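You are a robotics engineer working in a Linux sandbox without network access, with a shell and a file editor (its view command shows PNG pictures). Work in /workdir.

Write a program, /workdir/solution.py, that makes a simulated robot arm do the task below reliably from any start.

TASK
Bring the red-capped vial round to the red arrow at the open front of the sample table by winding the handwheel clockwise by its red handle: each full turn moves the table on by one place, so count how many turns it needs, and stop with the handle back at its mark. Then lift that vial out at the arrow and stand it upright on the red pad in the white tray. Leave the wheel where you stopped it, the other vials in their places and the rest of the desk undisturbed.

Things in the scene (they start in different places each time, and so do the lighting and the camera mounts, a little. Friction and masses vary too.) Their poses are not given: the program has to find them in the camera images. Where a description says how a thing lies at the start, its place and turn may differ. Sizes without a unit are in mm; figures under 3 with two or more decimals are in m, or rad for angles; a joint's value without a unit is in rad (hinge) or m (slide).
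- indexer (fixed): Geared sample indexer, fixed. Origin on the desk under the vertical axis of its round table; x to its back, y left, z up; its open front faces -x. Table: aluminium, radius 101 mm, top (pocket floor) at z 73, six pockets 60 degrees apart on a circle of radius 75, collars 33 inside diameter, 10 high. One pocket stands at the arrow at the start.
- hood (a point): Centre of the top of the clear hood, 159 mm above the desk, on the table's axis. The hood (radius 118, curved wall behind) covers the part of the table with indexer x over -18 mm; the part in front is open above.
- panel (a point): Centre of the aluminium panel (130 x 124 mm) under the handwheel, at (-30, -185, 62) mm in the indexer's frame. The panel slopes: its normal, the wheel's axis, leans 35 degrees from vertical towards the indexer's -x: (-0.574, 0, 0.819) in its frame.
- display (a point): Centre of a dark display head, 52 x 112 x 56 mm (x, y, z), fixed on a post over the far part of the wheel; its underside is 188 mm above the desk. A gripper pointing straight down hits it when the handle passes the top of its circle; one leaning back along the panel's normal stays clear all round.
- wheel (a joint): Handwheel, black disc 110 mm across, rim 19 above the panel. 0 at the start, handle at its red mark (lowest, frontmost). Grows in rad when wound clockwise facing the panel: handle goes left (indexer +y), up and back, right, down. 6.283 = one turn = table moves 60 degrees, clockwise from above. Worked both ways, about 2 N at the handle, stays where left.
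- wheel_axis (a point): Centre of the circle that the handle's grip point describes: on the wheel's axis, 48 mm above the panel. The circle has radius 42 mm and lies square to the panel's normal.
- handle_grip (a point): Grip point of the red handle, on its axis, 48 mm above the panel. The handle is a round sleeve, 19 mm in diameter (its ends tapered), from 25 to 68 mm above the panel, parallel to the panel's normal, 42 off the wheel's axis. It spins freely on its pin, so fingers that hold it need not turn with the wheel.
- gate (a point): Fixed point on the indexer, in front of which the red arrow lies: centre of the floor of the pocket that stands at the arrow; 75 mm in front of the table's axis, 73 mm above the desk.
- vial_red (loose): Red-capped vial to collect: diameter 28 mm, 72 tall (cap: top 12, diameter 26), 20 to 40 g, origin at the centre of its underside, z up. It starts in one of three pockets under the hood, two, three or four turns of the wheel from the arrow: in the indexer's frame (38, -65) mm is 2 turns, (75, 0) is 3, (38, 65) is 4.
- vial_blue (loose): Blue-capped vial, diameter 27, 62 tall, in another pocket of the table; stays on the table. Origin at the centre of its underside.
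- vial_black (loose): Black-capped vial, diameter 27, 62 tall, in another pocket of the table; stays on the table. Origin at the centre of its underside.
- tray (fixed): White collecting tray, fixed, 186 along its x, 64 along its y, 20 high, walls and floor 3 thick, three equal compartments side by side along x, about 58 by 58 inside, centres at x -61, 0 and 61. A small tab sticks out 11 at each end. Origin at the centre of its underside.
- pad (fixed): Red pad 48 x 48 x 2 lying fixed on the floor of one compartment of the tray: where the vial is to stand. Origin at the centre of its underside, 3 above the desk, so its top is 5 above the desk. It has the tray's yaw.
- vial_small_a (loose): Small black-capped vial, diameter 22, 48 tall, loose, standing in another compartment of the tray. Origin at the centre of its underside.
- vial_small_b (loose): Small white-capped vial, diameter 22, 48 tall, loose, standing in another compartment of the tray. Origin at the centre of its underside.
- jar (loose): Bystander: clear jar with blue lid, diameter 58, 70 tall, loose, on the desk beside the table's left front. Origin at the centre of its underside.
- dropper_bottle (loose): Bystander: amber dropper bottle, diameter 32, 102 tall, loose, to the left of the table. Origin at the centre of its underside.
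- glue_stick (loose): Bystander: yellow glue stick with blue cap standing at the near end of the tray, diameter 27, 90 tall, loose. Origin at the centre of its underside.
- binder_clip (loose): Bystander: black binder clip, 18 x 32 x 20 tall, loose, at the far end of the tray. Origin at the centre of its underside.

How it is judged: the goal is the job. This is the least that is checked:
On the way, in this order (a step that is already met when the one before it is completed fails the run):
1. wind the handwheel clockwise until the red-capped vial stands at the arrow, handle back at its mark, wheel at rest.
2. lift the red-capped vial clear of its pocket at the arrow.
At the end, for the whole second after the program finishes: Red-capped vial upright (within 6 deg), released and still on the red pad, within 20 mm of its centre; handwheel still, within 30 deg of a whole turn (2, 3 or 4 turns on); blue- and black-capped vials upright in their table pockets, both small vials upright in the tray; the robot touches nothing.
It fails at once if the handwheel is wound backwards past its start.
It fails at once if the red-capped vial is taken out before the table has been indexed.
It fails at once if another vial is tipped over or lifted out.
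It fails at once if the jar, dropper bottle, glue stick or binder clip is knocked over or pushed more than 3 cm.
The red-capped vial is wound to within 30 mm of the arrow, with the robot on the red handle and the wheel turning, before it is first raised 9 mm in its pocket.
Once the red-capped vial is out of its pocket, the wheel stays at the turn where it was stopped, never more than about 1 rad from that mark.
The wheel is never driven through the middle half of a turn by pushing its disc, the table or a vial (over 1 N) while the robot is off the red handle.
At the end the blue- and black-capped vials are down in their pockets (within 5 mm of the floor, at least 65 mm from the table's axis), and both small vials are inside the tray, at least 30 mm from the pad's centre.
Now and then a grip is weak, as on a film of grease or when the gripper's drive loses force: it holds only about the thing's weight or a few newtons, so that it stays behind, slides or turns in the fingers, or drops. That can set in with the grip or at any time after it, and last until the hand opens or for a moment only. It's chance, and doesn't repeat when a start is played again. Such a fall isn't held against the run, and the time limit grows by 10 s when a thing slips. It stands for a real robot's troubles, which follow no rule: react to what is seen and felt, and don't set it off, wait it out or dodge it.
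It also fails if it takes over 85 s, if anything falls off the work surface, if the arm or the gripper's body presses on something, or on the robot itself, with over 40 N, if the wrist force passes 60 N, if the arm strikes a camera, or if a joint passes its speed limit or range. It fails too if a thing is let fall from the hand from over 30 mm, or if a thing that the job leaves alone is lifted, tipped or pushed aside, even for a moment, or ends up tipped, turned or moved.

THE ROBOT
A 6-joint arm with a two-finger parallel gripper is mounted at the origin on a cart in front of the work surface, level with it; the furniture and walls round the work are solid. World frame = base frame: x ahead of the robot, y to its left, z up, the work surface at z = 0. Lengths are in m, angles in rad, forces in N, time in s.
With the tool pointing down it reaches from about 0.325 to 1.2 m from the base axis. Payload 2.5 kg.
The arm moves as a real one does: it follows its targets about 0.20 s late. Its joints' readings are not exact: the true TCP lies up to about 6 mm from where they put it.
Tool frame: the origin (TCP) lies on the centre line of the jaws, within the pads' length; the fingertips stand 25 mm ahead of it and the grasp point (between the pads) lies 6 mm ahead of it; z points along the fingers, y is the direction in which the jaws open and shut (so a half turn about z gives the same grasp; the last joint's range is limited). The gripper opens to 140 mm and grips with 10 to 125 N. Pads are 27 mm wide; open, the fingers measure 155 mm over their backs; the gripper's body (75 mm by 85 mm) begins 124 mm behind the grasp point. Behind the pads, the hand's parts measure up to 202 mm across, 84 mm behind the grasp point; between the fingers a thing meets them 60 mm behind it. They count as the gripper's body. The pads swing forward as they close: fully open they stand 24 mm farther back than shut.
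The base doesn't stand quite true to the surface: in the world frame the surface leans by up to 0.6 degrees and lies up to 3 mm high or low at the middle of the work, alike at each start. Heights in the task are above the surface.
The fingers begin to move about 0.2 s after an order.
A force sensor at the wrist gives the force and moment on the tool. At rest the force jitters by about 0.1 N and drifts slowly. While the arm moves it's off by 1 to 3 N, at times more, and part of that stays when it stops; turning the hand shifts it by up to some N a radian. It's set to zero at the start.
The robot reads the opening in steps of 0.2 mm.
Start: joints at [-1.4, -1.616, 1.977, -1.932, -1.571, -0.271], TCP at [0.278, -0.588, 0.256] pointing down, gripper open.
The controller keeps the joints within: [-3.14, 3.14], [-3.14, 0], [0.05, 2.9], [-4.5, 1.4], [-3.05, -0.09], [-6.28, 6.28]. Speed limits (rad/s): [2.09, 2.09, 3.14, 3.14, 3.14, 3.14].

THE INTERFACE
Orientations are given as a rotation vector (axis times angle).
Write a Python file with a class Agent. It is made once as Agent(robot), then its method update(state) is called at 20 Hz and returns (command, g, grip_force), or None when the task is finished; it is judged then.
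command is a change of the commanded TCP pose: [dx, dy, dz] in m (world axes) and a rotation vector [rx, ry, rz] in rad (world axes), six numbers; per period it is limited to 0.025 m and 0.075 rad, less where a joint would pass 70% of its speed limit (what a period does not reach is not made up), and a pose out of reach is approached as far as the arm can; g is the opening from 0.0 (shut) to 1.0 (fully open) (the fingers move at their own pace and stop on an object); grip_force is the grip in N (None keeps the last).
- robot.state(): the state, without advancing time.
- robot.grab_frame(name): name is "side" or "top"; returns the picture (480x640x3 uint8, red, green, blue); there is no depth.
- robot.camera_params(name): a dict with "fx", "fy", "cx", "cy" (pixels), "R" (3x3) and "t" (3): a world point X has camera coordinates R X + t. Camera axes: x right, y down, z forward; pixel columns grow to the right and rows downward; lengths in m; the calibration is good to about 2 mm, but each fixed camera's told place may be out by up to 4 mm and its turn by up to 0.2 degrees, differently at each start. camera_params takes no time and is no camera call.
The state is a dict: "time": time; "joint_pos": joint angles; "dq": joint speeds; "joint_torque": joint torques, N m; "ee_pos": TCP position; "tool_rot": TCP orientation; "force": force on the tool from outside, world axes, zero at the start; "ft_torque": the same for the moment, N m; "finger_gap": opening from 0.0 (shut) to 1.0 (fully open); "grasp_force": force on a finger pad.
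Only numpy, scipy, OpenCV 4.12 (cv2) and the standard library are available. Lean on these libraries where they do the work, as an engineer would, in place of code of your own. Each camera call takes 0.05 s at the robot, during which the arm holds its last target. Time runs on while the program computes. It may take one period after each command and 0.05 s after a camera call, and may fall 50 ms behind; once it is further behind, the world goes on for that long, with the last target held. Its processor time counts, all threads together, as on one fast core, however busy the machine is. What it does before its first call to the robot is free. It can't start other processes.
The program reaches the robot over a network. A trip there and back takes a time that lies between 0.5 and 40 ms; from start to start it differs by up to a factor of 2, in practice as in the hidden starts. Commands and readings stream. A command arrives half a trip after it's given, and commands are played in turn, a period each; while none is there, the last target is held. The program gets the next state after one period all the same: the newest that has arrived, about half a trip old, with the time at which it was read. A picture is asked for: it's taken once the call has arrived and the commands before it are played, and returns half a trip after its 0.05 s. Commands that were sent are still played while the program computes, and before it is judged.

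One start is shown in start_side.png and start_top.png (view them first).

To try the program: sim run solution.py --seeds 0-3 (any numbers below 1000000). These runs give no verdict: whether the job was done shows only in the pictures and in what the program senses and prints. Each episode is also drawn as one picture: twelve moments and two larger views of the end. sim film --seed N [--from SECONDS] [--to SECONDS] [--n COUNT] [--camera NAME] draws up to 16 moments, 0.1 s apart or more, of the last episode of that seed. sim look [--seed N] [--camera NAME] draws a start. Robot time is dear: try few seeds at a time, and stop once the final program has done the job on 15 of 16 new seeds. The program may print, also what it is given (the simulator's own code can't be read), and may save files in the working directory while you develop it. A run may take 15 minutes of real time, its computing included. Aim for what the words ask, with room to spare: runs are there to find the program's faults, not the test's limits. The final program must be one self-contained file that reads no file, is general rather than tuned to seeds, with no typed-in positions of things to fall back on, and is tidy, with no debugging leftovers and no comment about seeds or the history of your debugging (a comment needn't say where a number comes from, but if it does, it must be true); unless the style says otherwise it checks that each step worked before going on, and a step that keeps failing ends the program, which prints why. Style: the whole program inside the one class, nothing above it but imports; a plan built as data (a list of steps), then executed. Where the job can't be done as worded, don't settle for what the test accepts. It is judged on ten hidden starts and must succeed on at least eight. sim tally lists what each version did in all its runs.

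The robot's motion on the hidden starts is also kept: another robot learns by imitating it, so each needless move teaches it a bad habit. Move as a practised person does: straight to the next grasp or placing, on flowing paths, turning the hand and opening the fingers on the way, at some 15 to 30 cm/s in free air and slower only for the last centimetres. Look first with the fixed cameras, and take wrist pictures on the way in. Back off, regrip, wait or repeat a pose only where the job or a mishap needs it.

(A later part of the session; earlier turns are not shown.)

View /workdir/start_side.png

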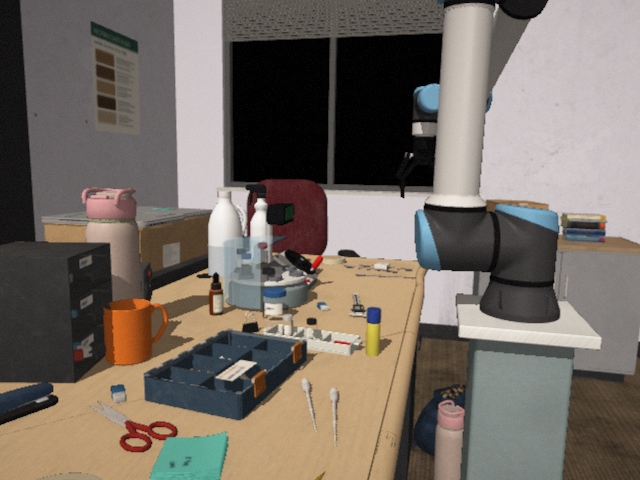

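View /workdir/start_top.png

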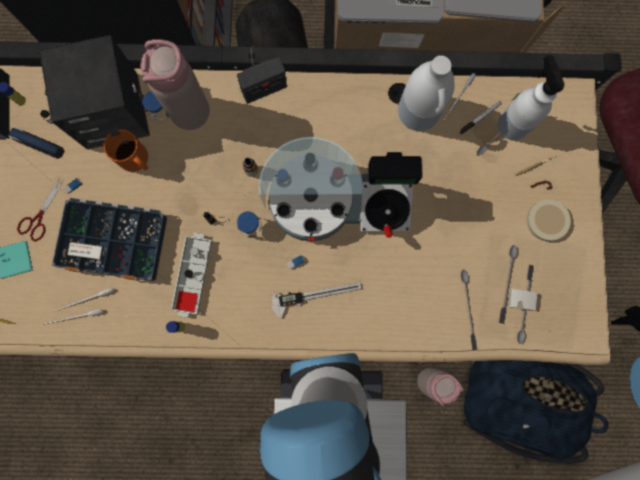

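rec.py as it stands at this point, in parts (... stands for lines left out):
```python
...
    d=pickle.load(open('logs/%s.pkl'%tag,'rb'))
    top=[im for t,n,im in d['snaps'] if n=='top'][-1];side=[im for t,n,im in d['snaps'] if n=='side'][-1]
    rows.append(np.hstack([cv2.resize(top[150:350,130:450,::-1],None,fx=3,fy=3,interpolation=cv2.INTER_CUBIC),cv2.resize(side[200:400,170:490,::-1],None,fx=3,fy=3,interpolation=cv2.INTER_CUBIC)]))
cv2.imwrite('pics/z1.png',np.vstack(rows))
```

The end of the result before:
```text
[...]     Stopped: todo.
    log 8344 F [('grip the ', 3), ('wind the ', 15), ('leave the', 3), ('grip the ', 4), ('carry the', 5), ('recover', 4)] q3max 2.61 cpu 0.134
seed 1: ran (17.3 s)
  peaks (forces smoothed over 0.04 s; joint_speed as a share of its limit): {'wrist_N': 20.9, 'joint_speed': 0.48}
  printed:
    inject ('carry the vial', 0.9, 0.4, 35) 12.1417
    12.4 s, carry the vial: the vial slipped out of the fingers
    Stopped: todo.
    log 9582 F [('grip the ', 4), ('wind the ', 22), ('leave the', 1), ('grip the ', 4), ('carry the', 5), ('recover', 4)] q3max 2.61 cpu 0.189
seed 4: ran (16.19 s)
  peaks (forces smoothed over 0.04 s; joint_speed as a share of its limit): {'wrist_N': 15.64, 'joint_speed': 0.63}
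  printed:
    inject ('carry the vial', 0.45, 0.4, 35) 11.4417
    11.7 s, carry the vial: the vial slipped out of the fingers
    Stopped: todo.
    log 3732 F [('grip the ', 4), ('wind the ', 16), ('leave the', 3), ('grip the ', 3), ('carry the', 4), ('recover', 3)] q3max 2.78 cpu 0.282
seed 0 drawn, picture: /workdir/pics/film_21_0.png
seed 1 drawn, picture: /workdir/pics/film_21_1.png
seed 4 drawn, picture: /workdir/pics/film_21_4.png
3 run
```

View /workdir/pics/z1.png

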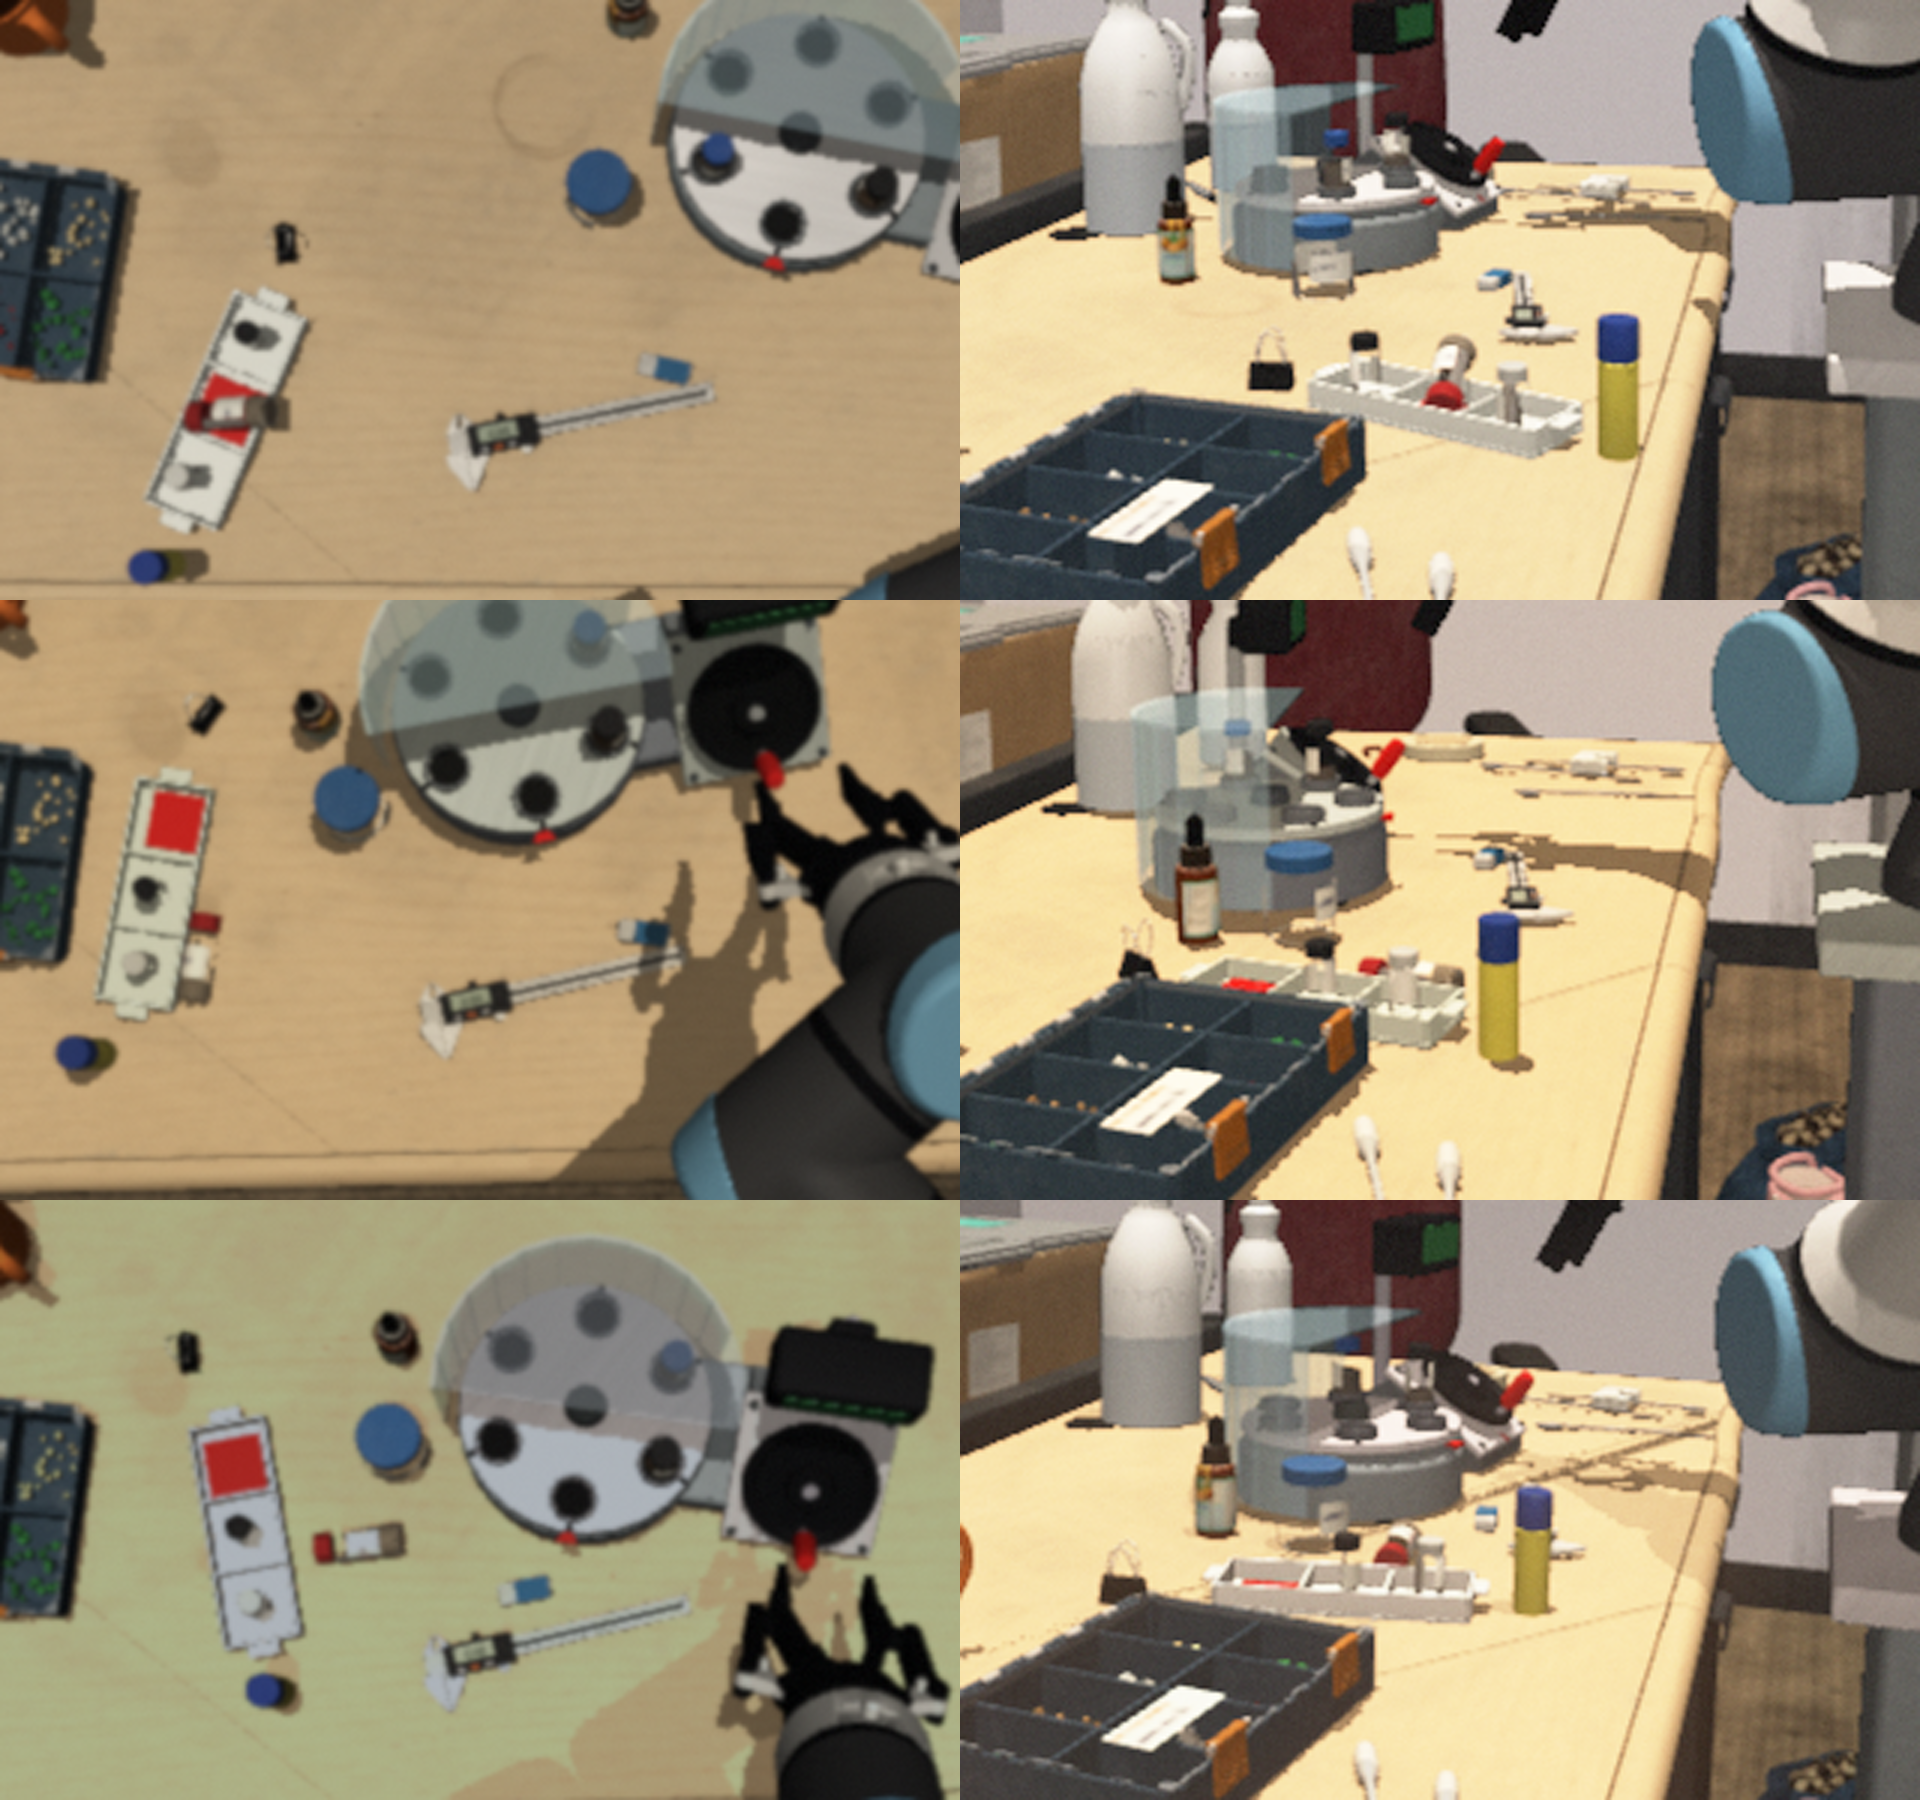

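```bash
cd /workdir; python3 - <<'E'
s=open('solution.py').read()
def between(a,b,new):
    global s
    i=s.index(a);j=s.index(b,i) if b else len(s)
    s=s[:i]+new+s[j:]
def R(a,b):
    global s
    assert a in s,a
    s=s.replace(a,b)

between("    # The vial and the pad.","    def __init__",'''    # The vial and the tray.
    VIAL_GAP = 0.027                # jaw reading with the vial held
    VIAL_RADIUS, VIAL_LENGTH, CAP_MIDDLE = 0.014, 0.072, 0.066
    PAD_SIDE, PAD_TOP, COMPARTMENT = 0.048, 0.005, 0.061

    # The robot.
    DT, STROKE, FINGERTIP, PAD_HALF_WIDTH = 0.05, 0.140, 0.025, 0.0135
    LAG = (0.15, 0.0049)            # the arm follows as 1 / (1 + a s + b s^2), plus a delay
    SPEED, TURN_RATE = 0.28, 0.8
    SPEED_UP, SLOW_DOWN, CORNERING = 0.7, 0.45, 1.5
    CREEP, CLOSING_SPEED = 0.010, 0.08
    GRIP, TOUCH, FORCE_LIMIT = 10.0, 4.0, 40.0

    # How things are held.
    WIND_LEAN = np.radians(28)      # clears the display and keeps the elbow off its stop
    WIND_RATE, WIND_ACCEL = 3.3, 3.5
    HANDLE_HOLD = 0.060             # TCP above the panel
    HANDLE_LEAD = 0.007             # hand ahead of the handle, so closing nudges it clockwise
    HANDLE_OPENING = 0.072
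    VIAL_HOLD = 0.055               # TCP above the vial's underside
    VIAL_ROOM = 0.024               # jaw opening beyond the vial's width

    TRIES = 4

''')
R("self.speed, self.opening, self.grip = 0.0, self.STROKE, self.HANDLE_GRIP","self.speed, self.opening = 0.0, self.STROKE")
R("self.STROKE, self.grip","self.STROKE, self.GRIP")

between("    def _survey(self):","    def _wind(self):",'''    def _survey(self):
        self.first = {name: self.robot.grab_frame(name) for name in self.cameras}
        self._locate_indexer(self.first["top"])
        self._locate_pad(self.first["top"])
        self._reconcile_cameras(self.first["side"])
        self.turns = self._count_turns(self.first["top"])
        self.wheel, self.wheel_felt = 0.0, False
        print(f"The red-capped vial is {self.turns} turns from the arrow.")
        yield from ()

    def _grip_handle(self):
        angles = (self.yaw, self.WIND_LEAN)
        jaw_axis = self._jaw_axis(angles)
        lead = self.HANDLE_LEAD / self.CRANK if self.wheel < 0.5 else 0.0
        target = self._handle(self.wheel + lead, self.HANDLE_HOLD)
        standoff = min(0.11, 0.7 * np.linalg.norm(target - self.pos))
        self.opening = self.HANDLE_OPENING
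        yield from self._travel([target + standoff * self._backward(angles), target], angles)
        offset = yield from self._close(self.HANDLE_GAP)
        self._require(self._holding(self.HANDLE_GAP), "the handle is not between the fingers")
        if not self.wheel_felt:
            # Where the first finger met the handle tells where the wheel is across the jaws.
            error = (target - self._handle(self.wheel, self.HANDLE_HOLD)) @ jaw_axis + offset
            self._move_scene(error * jaw_axis)
            self.wheel = np.arcsin(np.clip(np.sin(self.wheel) - offset / self.CRANK, -0.9, 0.9))
            self.wheel_felt = True
        else:
            self.wheel += lead

''')

between("    def _leave_wheel(self):","    # -------------------------------------------------------------- recovery",'''    def _leave_wheel(self):
        self.opening = self.VIAL_GAP + self.VIAL_ROOM
        yield from self._hold(0.25)
        top = self.robot.grab_frame("top")
        cap = self._spot("top", top, self._gate() + self.VIAL_LENGTH * self.Z, 0.014)
        self._require(cap is not None, "the red cap is not at the arrow")
        handle = self._spot("top", top, self._handle(0.0, self.HANDLE_MIDDLE), 0.014, new=False)
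        self._require(handle is not None, "the handle is not at its mark")
        self.grasp = self._upright_grasp(self._gate(), self.yaw)
        self.way_out = [self.pos + 0.085 * self._backward(self.angles)]

    def _grip_vial(self):
        grasp = self.grasp
        self.opening = grasp["width"] + self.VIAL_ROOM
        route = self.way_out + [grasp["pos"] + 0.09 * self.Z, grasp["pos"] + 0.025 * self.Z]
        if grasp["on_desk"]:
            # The fingertips feel for the desk, which is known to a few millimetres only.
            yield from self._travel(route, grasp["angles"], end_speed=0.1)
            yield from self._lower(grasp["pos"][2] + 0.005, grasp["pos"][2] - 0.015, rebound=0.004)
        else:
            yield from self._travel(route + [grasp["pos"]], grasp["angles"])
        yield from self._close(grasp["width"])
        self._watch_vial()

    def _carry(self):
        # Straight up until the fingers would be clear of a vial that stayed behind.
        route = [self.pos + 0.015 * self.Z, self.pos + 0.075 * self.Z]
        if np.linalg.norm(self.grasp["base"] - self._gate()) < 0.01:
            route.append(route[-1] + self._turned([-0.04, 0.09, 0.0]))    # round the next pocket
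        else:
            route[-1][2] = max(route[-1][2], 0.19)
        self.placing = self._choose_placing()
        route += [self.placing["pos"] + 0.13 * self.Z, self.placing["pos"] + 0.06 * self.Z]
        yield from self._travel(route, self.placing["angles"], end_speed=0.18, watch=self._watch_vial)

    def _set_down(self):
        """Lowers the vial until it is felt to stand, slowing early if it hangs low in the fingers."""
        height = self.placing["pos"][2]
        allowance = self._sag_allowance() if self.grasp["upright"] else 0.012
        yield from self._lower(height + 0.005 + allowance, height - 0.025, watch=self._watch_vial)
        self.opening = self.grasp["width"] + 0.018
        yield from self._hold(0.25)

    def _withdraw(self):
        yield from self._travel([self.pos + 0.08 * self._backward(self.angles)], self.angles)
        self._require(self.placing["on_pad"], "the vial is laid on free desk and has yet to be stood up")
        yield from self._hold(0.3)
        cap = self._spot("side", self.robot.grab_frame("side"), self.pad + self.CAP_MIDDLE * self.Z, 0.016)
        self._require(cap is not None, "the vial does not stand on the pad")

''')

between("    def _find_handle_again(self):","    # ---------------------------------------------------------------- motion",'''    def _find_handle_again(self):
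        self.opening = self.HANDLE_OPENING
        yield from self._hold(0.4)
        yield from self._travel([self.pos + 0.06 * self._backward(self.angles)], self.angles)
        yield from self._hold(0.25)
        angles = self.wheel + np.linspace(-np.pi, np.pi, 252)
        handles = np.array([self._handle(angle, self.HANDLE_MIDDLE) for angle in angles])
        score = 0.0
        for name, weight in (("top", 1.0), ("side", 0.4)):
            red = np.float32(self._redness(self.robot.grab_frame(name)) > 0.42)
            score = score + weight * self._sample(name, cv2.GaussianBlur(red, (0, 0), 3), handles)
        self._require(score.max() > 0.22, "the handle is not to be seen")
        self.wheel = angles[score.argmax()]

    def _find_vial_again(self):
        lost_at_gate = np.linalg.norm((self.state["ee_pos"] - self._gate())[:2]) < 0.02
        self.opening = self.grasp["width"] + self.VIAL_ROOM
        self.way_out = []
        yield from self._hold(0.3)
        if lost_at_gate:
            if self.pos[2] < 0.18:
                yield from self._travel([np.r_[self.pos[:2], 0.2]], self.angles)
            yield from self._hold(0.2)
            side = self.robot.grab_frame("side")
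            if self._spot("side", side, self._gate() + self.CAP_MIDDLE * self.Z, 0.008) is not None:
                self.grasp = self._upright_grasp(self._gate(), self.yaw)
                return

        # Stand aside, in front of the wheel, where the arm hides nothing from either camera.
        aside = self._handle(0.0, self.HANDLE_HOLD) + self._turned([-0.05, 0.0, 0.14])
        route = [np.r_[self.pos[:2], 0.23]] if self.pos[2] < 0.18 else []
        yield from self._travel(route + [aside], (self.yaw, 0.2))
        before = None
        for _ in range(12):
            yield from self._hold(0.3)
            cap, tail = self._locate_vial()
            if before is not None and np.linalg.norm(cap - before) < 0.003:
                self.grasp = self._choose_grasp(cap, tail)
                self.way_out = [np.r_[self.grasp["pos"][:2], aside[2]]]
                return
            before = cap
        raise self.Mishap("the vial does not come to rest")

    # ---------------------------------------------------- grasps and placings

    def _upright_grasp(self, base, yaw):
        return dict(pos=base + self.VIAL_HOLD * self.Z, angles=(yaw, 0.0), width=self.VIAL_GAP,
                    base=base, upright=True, on_desk=False)

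    def _lying_grasp(self, base, axis, along, lean=0.0, endwise=False, aside=0.0):
        """A grasp `along` a lying vial from its base, the hand leaning towards the cap."""
        heading = np.arctan2(axis[1], axis[0]) + (np.pi / 2 if endwise else 0.0)
        yaw = (heading + np.pi / 2) % np.pi - np.pi / 2
        pos = base + along * axis + aside * np.cross(self.Z, axis)
        on_desk = pos[2] < self.VIAL_RADIUS + 0.003
        pos[2] += self.FINGERTIP * np.cos(lean) + self.PAD_HALF_WIDTH * np.sin(lean) - (0.012 if on_desk else 0.008)
        return dict(pos=pos, angles=(yaw, -lean * np.sign(np.cos(heading - yaw))), base=base, axis=axis,
                    width=self.VIAL_LENGTH if endwise else self.VIAL_GAP, upright=False, on_desk=on_desk)

    def _stand_up_grasp(self, base, axis):
        """Leans 45 degrees over the cap, so that leaning 45 degrees the other way stands the vial up."""
        return self._lying_grasp(base, axis, 0.05, lean=np.pi / 4)

    def _choose_grasp(self, cap, tail):
        """The first grasp that has room; a vial that can't be stood up from where it lies is only lifted out."""
        axis = (cap - tail) / np.linalg.norm(cap - tail)
        base = cap - self.CAP_MIDDLE * axis
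        if axis[2] > 0.9:
            grasps = [self._upright_grasp(base, self.yaw + turn) for turn in (0.0, -0.5, 0.5, -1.0, 1.0, -1.5)]
        else:
            grasps = [self._lying_grasp(base, axis, along) for along in (0.036, 0.024, 0.048, 0.012, 0.06)]
            if abs(axis[2]) < 0.1 and cap[2] < 0.02:
                grasps.insert(0, self._stand_up_grasp(base, axis))
                grasps += [self._lying_grasp(base, axis, 0.036, endwise=True, aside=aside)
                           for aside in (0.0, 0.005, -0.005, 0.009, -0.009)]
        for grasp in grasps:
            if self._has_room(grasp["pos"], grasp["angles"], grasp["width"]):
                return grasp
        raise self.Mishap("there is no room to grip the vial where it fell")

    def _choose_placing(self):
        yaw, lean = self.grasp["angles"]
        if self.grasp["upright"]:
            # Jaws across the tray, turned just enough for the side camera to see between them.
            sight = self.pad - self._eye("side")
            yaw = min(self.tray_yaw, np.arctan2(sight[0], -sight[1]) - np.radians(30))
            return dict(pos=self.pad + self.VIAL_HOLD * self.Z, angles=(yaw, 0.0), on_pad=True)
        in_hand = self._orientation(self.grasp["angles"]).inv().apply(self.grasp["pos"] - self.grasp["base"])
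        turns = sorted(np.arange(-3.0, 3.1, 0.25), key=abs)
        if lean:
            for turn in turns:
                angles = (yaw + turn, -lean)
                pos = self.pad + self._orientation(angles).apply(in_hand)
                if self._has_room(pos, angles, self.VIAL_GAP):
                    return dict(pos=pos, angles=angles, on_pad=True)
        else:
            level = self.grasp["axis"] * [1, 1, 0] / np.linalg.norm(self.grasp["axis"][:2])
            low_end = min(0.0, self.VIAL_LENGTH * self.grasp["axis"][2])
            for spot in self._free_spots():
                for turn in turns[:13]:
                    axis = self._turned(level, turn)
                    base = spot - self.VIAL_LENGTH / 2 * axis + self.VIAL_RADIUS * self.Z
                    regrasp = self._stand_up_grasp(base, axis)
                    if self._has_room(regrasp["pos"], regrasp["angles"], self.VIAL_GAP + 0.04):
                        angles = (yaw + turn, 0.0)
                        pos = base - low_end * self.Z + self._orientation(angles).apply(in_hand)
                        return dict(pos=pos, angles=angles, on_pad=False)
        raise self.Mishap("there is no room to put the vial down")

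    def _has_room(self, pos, angles, width):
        """Whether the open hand at this pose is within reach and above everything on the desk."""
        if np.linalg.norm((pos + 0.335 * self._backward(angles))[:2]) < 0.36:
            return False
        jaw = (width + self.VIAL_ROOM) / 2
        parts = [(self.PAD_HALF_WIDTH, (jaw - 0.002, jaw + 0.009), (self.FINGERTIP, -0.04)),
                 (0.02, (0.0, jaw + 0.05), (-0.055, -0.12)),
                 (0.045, (0.0, 0.045), (-0.12, -0.33))]
        hand = np.array([(x, side * y, z) for half, ys, zs in parts for side in (-1, 1)
                         for x in np.linspace(-half, half, 7) for y in np.linspace(*ys, 4)
                         for z in np.linspace(*zs, 6)])
        points = pos + self._orientation(angles).apply(hand)
        return bool(np.all(points[:, 2] > self._relief(points) - 0.001))

    def _relief(self, points):
        """Height of what stands on the desk under each of the points."""
        x, y, _ = self._turned(points - self.origin, -self.yaw).T
        u, v, _ = self._turned(points - self._tray_centre(), -self.tray_yaw).T
        radius = np.hypot(x, y)
        in_tray = (np.abs(u) < 0.095) & (np.abs(v) < 0.034)
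        from_middle = np.abs((u + self.COMPARTMENT / 2) % self.COMPARTMENT - self.COMPARTMENT / 2)
        off_pad = np.linalg.norm((points - self.pad)[:, :2], axis=1) > 0.04
        bystander = self._sample("top", self._bystanders(), np.c_[points[:, :2], np.full(len(points), 0.07)]) > 0.5
        layers = [(bystander & (radius > 0.125) & ~in_tray, 0.102),
                  (radius < 0.108, self.TABLE_TOP + 0.01),
                  (np.hypot(x + 0.0375, np.abs(y) - 0.065) < 0.02, 0.14),
                  ((radius < 0.123) & (x > -0.023), 0.162),
                  ((np.abs(x) < 0.125) & (np.abs(y - self.PANEL[1]) < 0.08), 0.14),
                  ((np.abs(x - 0.02) < 0.04) & (np.abs(y - self.PANEL[1]) < 0.065), 0.25),
                  (in_tray, self.PAD_TOP),
                  (in_tray & (np.maximum(from_middle, np.abs(v)) > 0.027), 0.021),
                  (in_tray & off_pad & (np.hypot(from_middle, v) < 0.02), 0.053)]
        return np.max([mask * height for mask, height in layers], axis=0)

''')

between("    def _halt(self):","    def _gap(self):",'''    def _travel(self, points, angles, end_speed=0.0, watch=None):
        """Moves along the polygon through `points`, corners rounded, turning the hand on the way."""
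        polygon = np.vstack([self.pos, points])
        degree = min(2, len(polygon) - 1)
        knots = np.r_[[0] * degree, np.linspace(0, 1, len(polygon) - degree + 1), [1] * degree]
        path = BSpline(knots, polygon, degree)(np.linspace(0, 1, 200))
        arc = np.r_[0, np.cumsum(np.linalg.norm(np.diff(path, axis=0), axis=1) + 1e-9)]
        curvature = np.linalg.norm(np.gradient(np.gradient(path, arc, axis=0), arc, axis=0), axis=1)
        length, start, turn = arc[-1], self.angles, np.subtract(angles, self.angles)

        # The hand does not turn on the first and last stretch, where it is near things.
        straight = min(0.035, length / 4)
        share = np.clip((arc - straight) / (length - 2 * straight), 0, 1)
        share = share ** 2 * (3 - 2 * share)
        turning = np.gradient(share, arc) * np.linalg.norm(turn)
        limit = np.minimum(self.SPEED, np.minimum(np.sqrt(self.CORNERING / (curvature + 1e-6)),
                                                  self.TURN_RATE / (turning + 1e-6)))
        limit[-1] = min(limit[-1], end_speed)
        done = 0.0
        while done < length:
            if watch:
                watch()
            ahead = arc > done
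            braking = np.sqrt(limit[ahead] ** 2 + 2 * self.SLOW_DOWN * (arc[ahead] - done)).min()
            self.speed = min(self.speed + self.SPEED_UP * self.DT, self.SPEED, braking)
            done = min(length, done + self.speed * self.DT)
            yield self._command(np.array([np.interp(done, arc, axis) for axis in path.T]),
                                start + turn * np.interp(done, arc, share))
        self.speed = min(self.speed, end_speed)

    def _lower(self, creep_from, floor, rebound=0.0005, watch=None):
        """Goes straight down, creeping at the end, until the wrist feels a touch."""
        tare = self.state["force"][2]
        while self.state["force"][2] - tare < self.TOUCH:
            if watch:
                watch()
            self._require(self.pos[2] > floor, "nothing was felt below")
            tare += 0.1 * (self.state["force"][2] - tare)
            room = max(0.0, self.pos[2] - creep_from)
            self.speed = max(self.CREEP, min(self.speed, room / self.DT, np.sqrt(2 * self.SLOW_DOWN * room)))
            yield self._command(self.pos - self.speed * self.DT * self.Z)
        self.speed, height = 0.0, self.state["ee_pos"][2] + rebound
        while self.pos[2] < height:
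            yield self._command(np.r_[self.pos[:2], min(height, self.pos[2] + 0.024)])

    def _close(self, width):
        """Closes on a thing; returns how far along the jaw axis it stood from the hand's centre."""
        self.tare, touch_gap, push = self.state["force"], None, 0.0
        for _ in range(round((self.opening / self.CLOSING_SPEED + 0.3) / self.DT)):
            pad_force = self.state["grasp_force"]
            if pad_force > 0.6 * self.GRIP:
                break
            if touch_gap is None and pad_force > 0.2:
                touch_gap = self._gap() + self.CLOSING_SPEED * self.DT / 2
            if touch_gap is None:
                self.tare = (self.tare + self.state["force"]) / 2
            else:
                push += (self.state["force"] - self.tare) @ self._jaw_axis(self.angles)
            self.opening = max(0.0, self.opening - self.CLOSING_SPEED * self.DT)
            yield self._command()
        self.opening = 0.0
        return 0.0 if touch_gap is None else np.sign(push) * max(0.0, touch_gap - width) / 2

''')
R('self._require(self._holding(self.VIAL_GAP), "the vial slipped out of the fingers")','self._require(self._holding(self.grasp["width"]), "the vial is not between the fingers")')
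R("    def _spoke(self, angle):",'''    def _gate(self):
        return self._world(self._pocket(0, self.TABLE_TOP))

    def _spoke(self, angle):''')
between("    def _placing_yaw(self):","    # ---------------------------------------------------------------- vision","")
between("    def _red_blobs(","        count, labels",'''    def _change(self, name, image):
        """How much each pixel has changed since the survey."""
        return np.maximum.reduce(cv2.split(cv2.absdiff(image, self.first[name])))

    def _red_blobs(self, name, image, new=False, smallest=5):
        """Pixels (n x 2) of each red patch; with `new`, only of what has changed since the survey."""
        mask = self._redness(image) > 0.42
        if new:
            mask &= self._change(name, image) > 25
''')
between("    def _sag(self):",None,'''    def _sag_allowance(self):
        """Extra height to creep through, from how low the side camera sees the cap between the fingers."""
        cap = self.state["ee_pos"] + (self.CAP_MIDDLE - self.VIAL_HOLD) * self.Z
        side = self.robot.grab_frame("side")
        red, green, blue = cv2.split(side.astype(np.float32))
        pure_red = (red - green - np.abs(green - blue)) / (red + 20) * (self._change("side", side) > 20)
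        sags = np.arange(-0.012, 0.046, 0.001)
        across = np.linspace(-0.018, 0.018, 25)[:, None] * self.cameras["side"]["R"][0]
        rows = self._sample("side", pure_red, cap - sags[:, None, None] * self.Z + across).max(1)
        rows = np.convolve(rows, np.ones(11) / 11, "same")
        sag = sags[rows.argmax()] if rows.max() > 0.12 else 0.025
        self.dbg_sag = (sag, rows.max())
        return sag + 0.004 if sag > 0.007 else 0.0

    def _locate_vial(self):
        """A fallen vial: the middle of its cap, and a point further down its axis."""
        top, side = self.robot.grab_frame("top"), self.robot.grab_frame("side")
        fresh_red = {name: cv2.GaussianBlur(np.float32((self._redness(image) > 0.42) * np.minimum(
            self._change(name, image) / 60.0, 1.0)), (0, 0), 2.5) for name, image in (("top", top), ("side", side))}
        fresh_red["top"][self._robot_side()] = 0
        _, strength, _, pixel = cv2.minMaxLoc(fresh_red["top"])
        self._require(strength > 0.25, "the red cap is not to be seen")

        # The side camera tells how far along the top camera's ray the cap is.
        ray = np.array([self._at_height(pixel, height) for height in np.arange(0.008, 0.17, 0.002)])
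        seen = self._sample("side", fresh_red["side"], ray)
        table = np.linalg.norm((ray - self.origin)[:, :2], axis=1) < 0.101
        floor = np.where(table, self.TABLE_TOP, 0.0)
        above = ray[:, 2] - floor
        best = (seen * (above > 0)).argmax() if seen.max() > 0.15 else np.abs(above - self.VIAL_RADIUS).argmin()
        cap = ray[best]
        if above[best] > self.CAP_MIDDLE - 0.012:
            cap = self._at_height(pixel, cap[2] + 0.005) - 0.005 * self.Z
            cap[2] = floor[best] + self.CAP_MIDDLE + (0.0 if table[best] else self.PAD_TOP / 2)
            return cap, cap - self.Z

        # The body lies where the picture has changed next to the cap, resting on what is under it.
        headings = self._ring(np.zeros(3), 1.0, count=120)
        reach = np.linspace(0.016, 0.062, 12)
        body = (cap + headings[:, None, None] * reach[:, None, None]
                + np.cross(self.Z, headings)[:, None, None] * np.linspace(-0.011, 0.011, 5)[:, None])
        change = np.minimum(self._change("top", top), 50).astype(np.float32)
        heading = headings[self._sample("top", change, body).mean((1, 2)).argmax()]
        under = np.r_[0.0, np.arange(0.02, 0.066, 0.002)]
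        support = self._relief(cap + under[:, None] * heading)
        support = np.where(support > floor[best] + 0.025, floor[best], support) + self.VIAL_RADIUS
        if support.max() < 0.016 and above[best] < 0.026:
            cap = self._at_height(pixel, self.VIAL_RADIUS + 0.004) - 0.004 * self.Z
            return cap, cap + heading
        cap[2] = max(cap[2], floor[best] + self.VIAL_RADIUS + 0.003)
        return cap, cap + heading + ((support[1:] - cap[2]) / under[1:]).max() * self.Z

    def _robot_side(self):
        """Top-camera pixels that are nowhere near the way from the arrow to the pad."""
        mask = np.ones(self.first["top"].shape[:2], np.uint8)
        ends = self._project("top", np.array([self._gate(), self.pad])).astype(int).tolist()
        cv2.line(mask, ends[0], ends[1], 0, 220)
        for point in (self._handle(0.0, self.HANDLE_MIDDLE), self._world(self.ARROW)):
            cv2.circle(mask, self._project("top", point).astype(int).tolist(), 6, 1, -1)
        return mask.astype(bool)

    def _bare_desk(self):
        """Top-camera pixels that had the desk's colour at the survey."""
        image = self.first["top"].astype(np.float32)
        colour = np.median(image[~self._robot_side()], axis=0)
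        return np.abs(image / colour - 1).max(2) < 0.16

    def _bystanders(self):
        """Top-camera pixels of the dark or blue things that stood on the desk at the survey."""
        red, green, blue = cv2.split(self.first["top"].astype(np.float32))
        mask = np.uint8((blue > 1.3 * red + 5) | (green < 0.3 * np.median(green[~self._robot_side()])))
        _, labels, stats, _ = cv2.connectedComponentsWithStats(cv2.morphologyEx(mask, cv2.MORPH_CLOSE, np.ones((3, 3))))
        return cv2.dilate(np.float32(mask * (stats[labels, cv2.CC_STAT_AREA] > 85)), np.ones((7, 7)))

    def _tray_centre(self):
        """Of the three places the tray can have round its pad, the one that covers least bare desk."""
        along = self._turned(self.X, self.tray_yaw)
        centres = self.pad + np.array([-1, 0, 1])[:, None] * self.COMPARTMENT * along
        length = np.linspace(-0.085, 0.085, 35)[:, None] * along
        red, _, blue = cv2.split(self.first["top"].astype(np.float32))
        return centres[self._sample("top", blue / (red + 10), centres[:, None] + length).clip(0, 0.95).mean(1).argmax()]

    def _free_spots(self):
        """Places on bare desk with room for a lying vial, nearest to the hand first."""
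        room = cv2.distanceTransform(np.uint8(self._bare_desk()), cv2.DIST_L2, 3)
        pixels = np.argwhere(room[::6, ::6] > 22)[:, ::-1] * 6
        spots = [self._at_height(pixel, 0.0) for pixel in pixels]
        spots = [spot for spot in spots if np.linalg.norm(spot) > 0.42]
        return sorted(spots, key=lambda spot: np.linalg.norm(spot - self.pos))[:30]
''')
R('''first_axis=X):
        angles = np.linspace(0, 2 * np.pi, 32,''','''first_axis=X, count=32):
        angles = np.linspace(0, 2 * np.pi, count,''')
open('solution.py','w').write(s)
E
cat > off.py <<'E'
import pickle,sys,numpy as np,cv2,time
from solution import Agent
np.set_printoptions(suppress=True,precision=3)
def load(f,last=True):
    d=pickle.load(open(f,'rb'))
    class R:
        k=0
        def state(s): return d['log'][0]
        def camera_params(s,n): return d['raw'][n]
        def grab_frame(s,n): return [im for t,m,im in d['snaps'] if m==n][s.k]
    r=R();a=Agent(r);list(a._survey());a.cameras=d['cams'];a.origin,a.yaw,a.pad,a.tray_yaw=d['pose'];r.k=-1
    return a,r,d
if __name__=='__main__':
  rows=[]
  for f in sys.argv[1:]:
    a,r,d=load(f);t=time.time()
    cap,tail=a._locate_vial();ax=(cap-tail)/np.linalg.norm(cap-tail);print(cap,ax,time.time()-t)
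    im=cv2.resize(r.grab_frame('top')[:,:,::-1],None,fx=3,fy=3,interpolation=cv2.INTER_CUBIC)
    P=lambda p:tuple(((a._project('top',p)+.5)*3).astype(int).tolist())
    cv2.line(im,P(cap),P(cap-ax*.066),(0,255,0),1);cv2.circle(im,P(cap),3,(0,255,255),-1)
    try:
        a.grasp=g=a._choose_grasp(cap,tail);print(g,time.time()-t);a.pos=g['pos'];p=a._choose_placing();print(p,time.time()-t);cv2.circle(im,P(p['pos']),5,(255,0,255),-1)
    except Agent.Mishap as e: print(e)
    u,v=np.meshgrid(np.arange(130,450),np.arange(150,350));pts=np.array([a._at_height(p,0.0) for p in zip(u.ravel(),v.ravel())])
    H=a._relief(pts).reshape(u.shape);H=cv2.resize(np.uint8(np.clip(np.sqrt(H/.25),0,1)*255),None,fx=3,fy=3,interpolation=cv2.INTER_NEAREST)
    im=im[450:1050,390:1350];rows.append(np.hstack([im,(im*.4+.6*H[...,None]).astype(np.uint8)]))
  cv2.imwrite('pics/z1.png',np.vstack(rows))
E
python3 off.py keep/a8344.pkl keep/a9582.pkl keep/a3732.pkl
```

View /workdir/pics/z1.png

```text
The red-capped vial is 3 turns from the arrow.
[0.404 0.372 0.026] [-0.052  0.983 -0.177] 0.05575251579284668
there is no room to grip the vial where it fell
The red-capped vial is 2 turns from the arrow.
[0.458 0.34  0.014] [ 0.988 -0.156  0.   ] 0.05023336410522461
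there is no room to grip the vial where it fell
The red-capped vial is 2 turns from the arrow.
[0.477 0.247 0.014] [-0.105  0.995  0.   ] 0.029085636138916016
{'pos': array([0.477, 0.241, 0.027]), 'angles': (np.float64(-1.466076571675237), np.float64(0.0)), 'base': array([0.483, 0.181, 0.014]), 'axis': array([-0.105,  0.995,  0.   ]), 'width': 0.027, 'upright': False, 'on_desk': np.True_} 0.1337275505065918
{'pos': array([0.448, 0.184, 0.027]), 'angles': (np.float64(-0.7160765716752371), 0.0), 'on_pad': False} 1.9553027153015137
```

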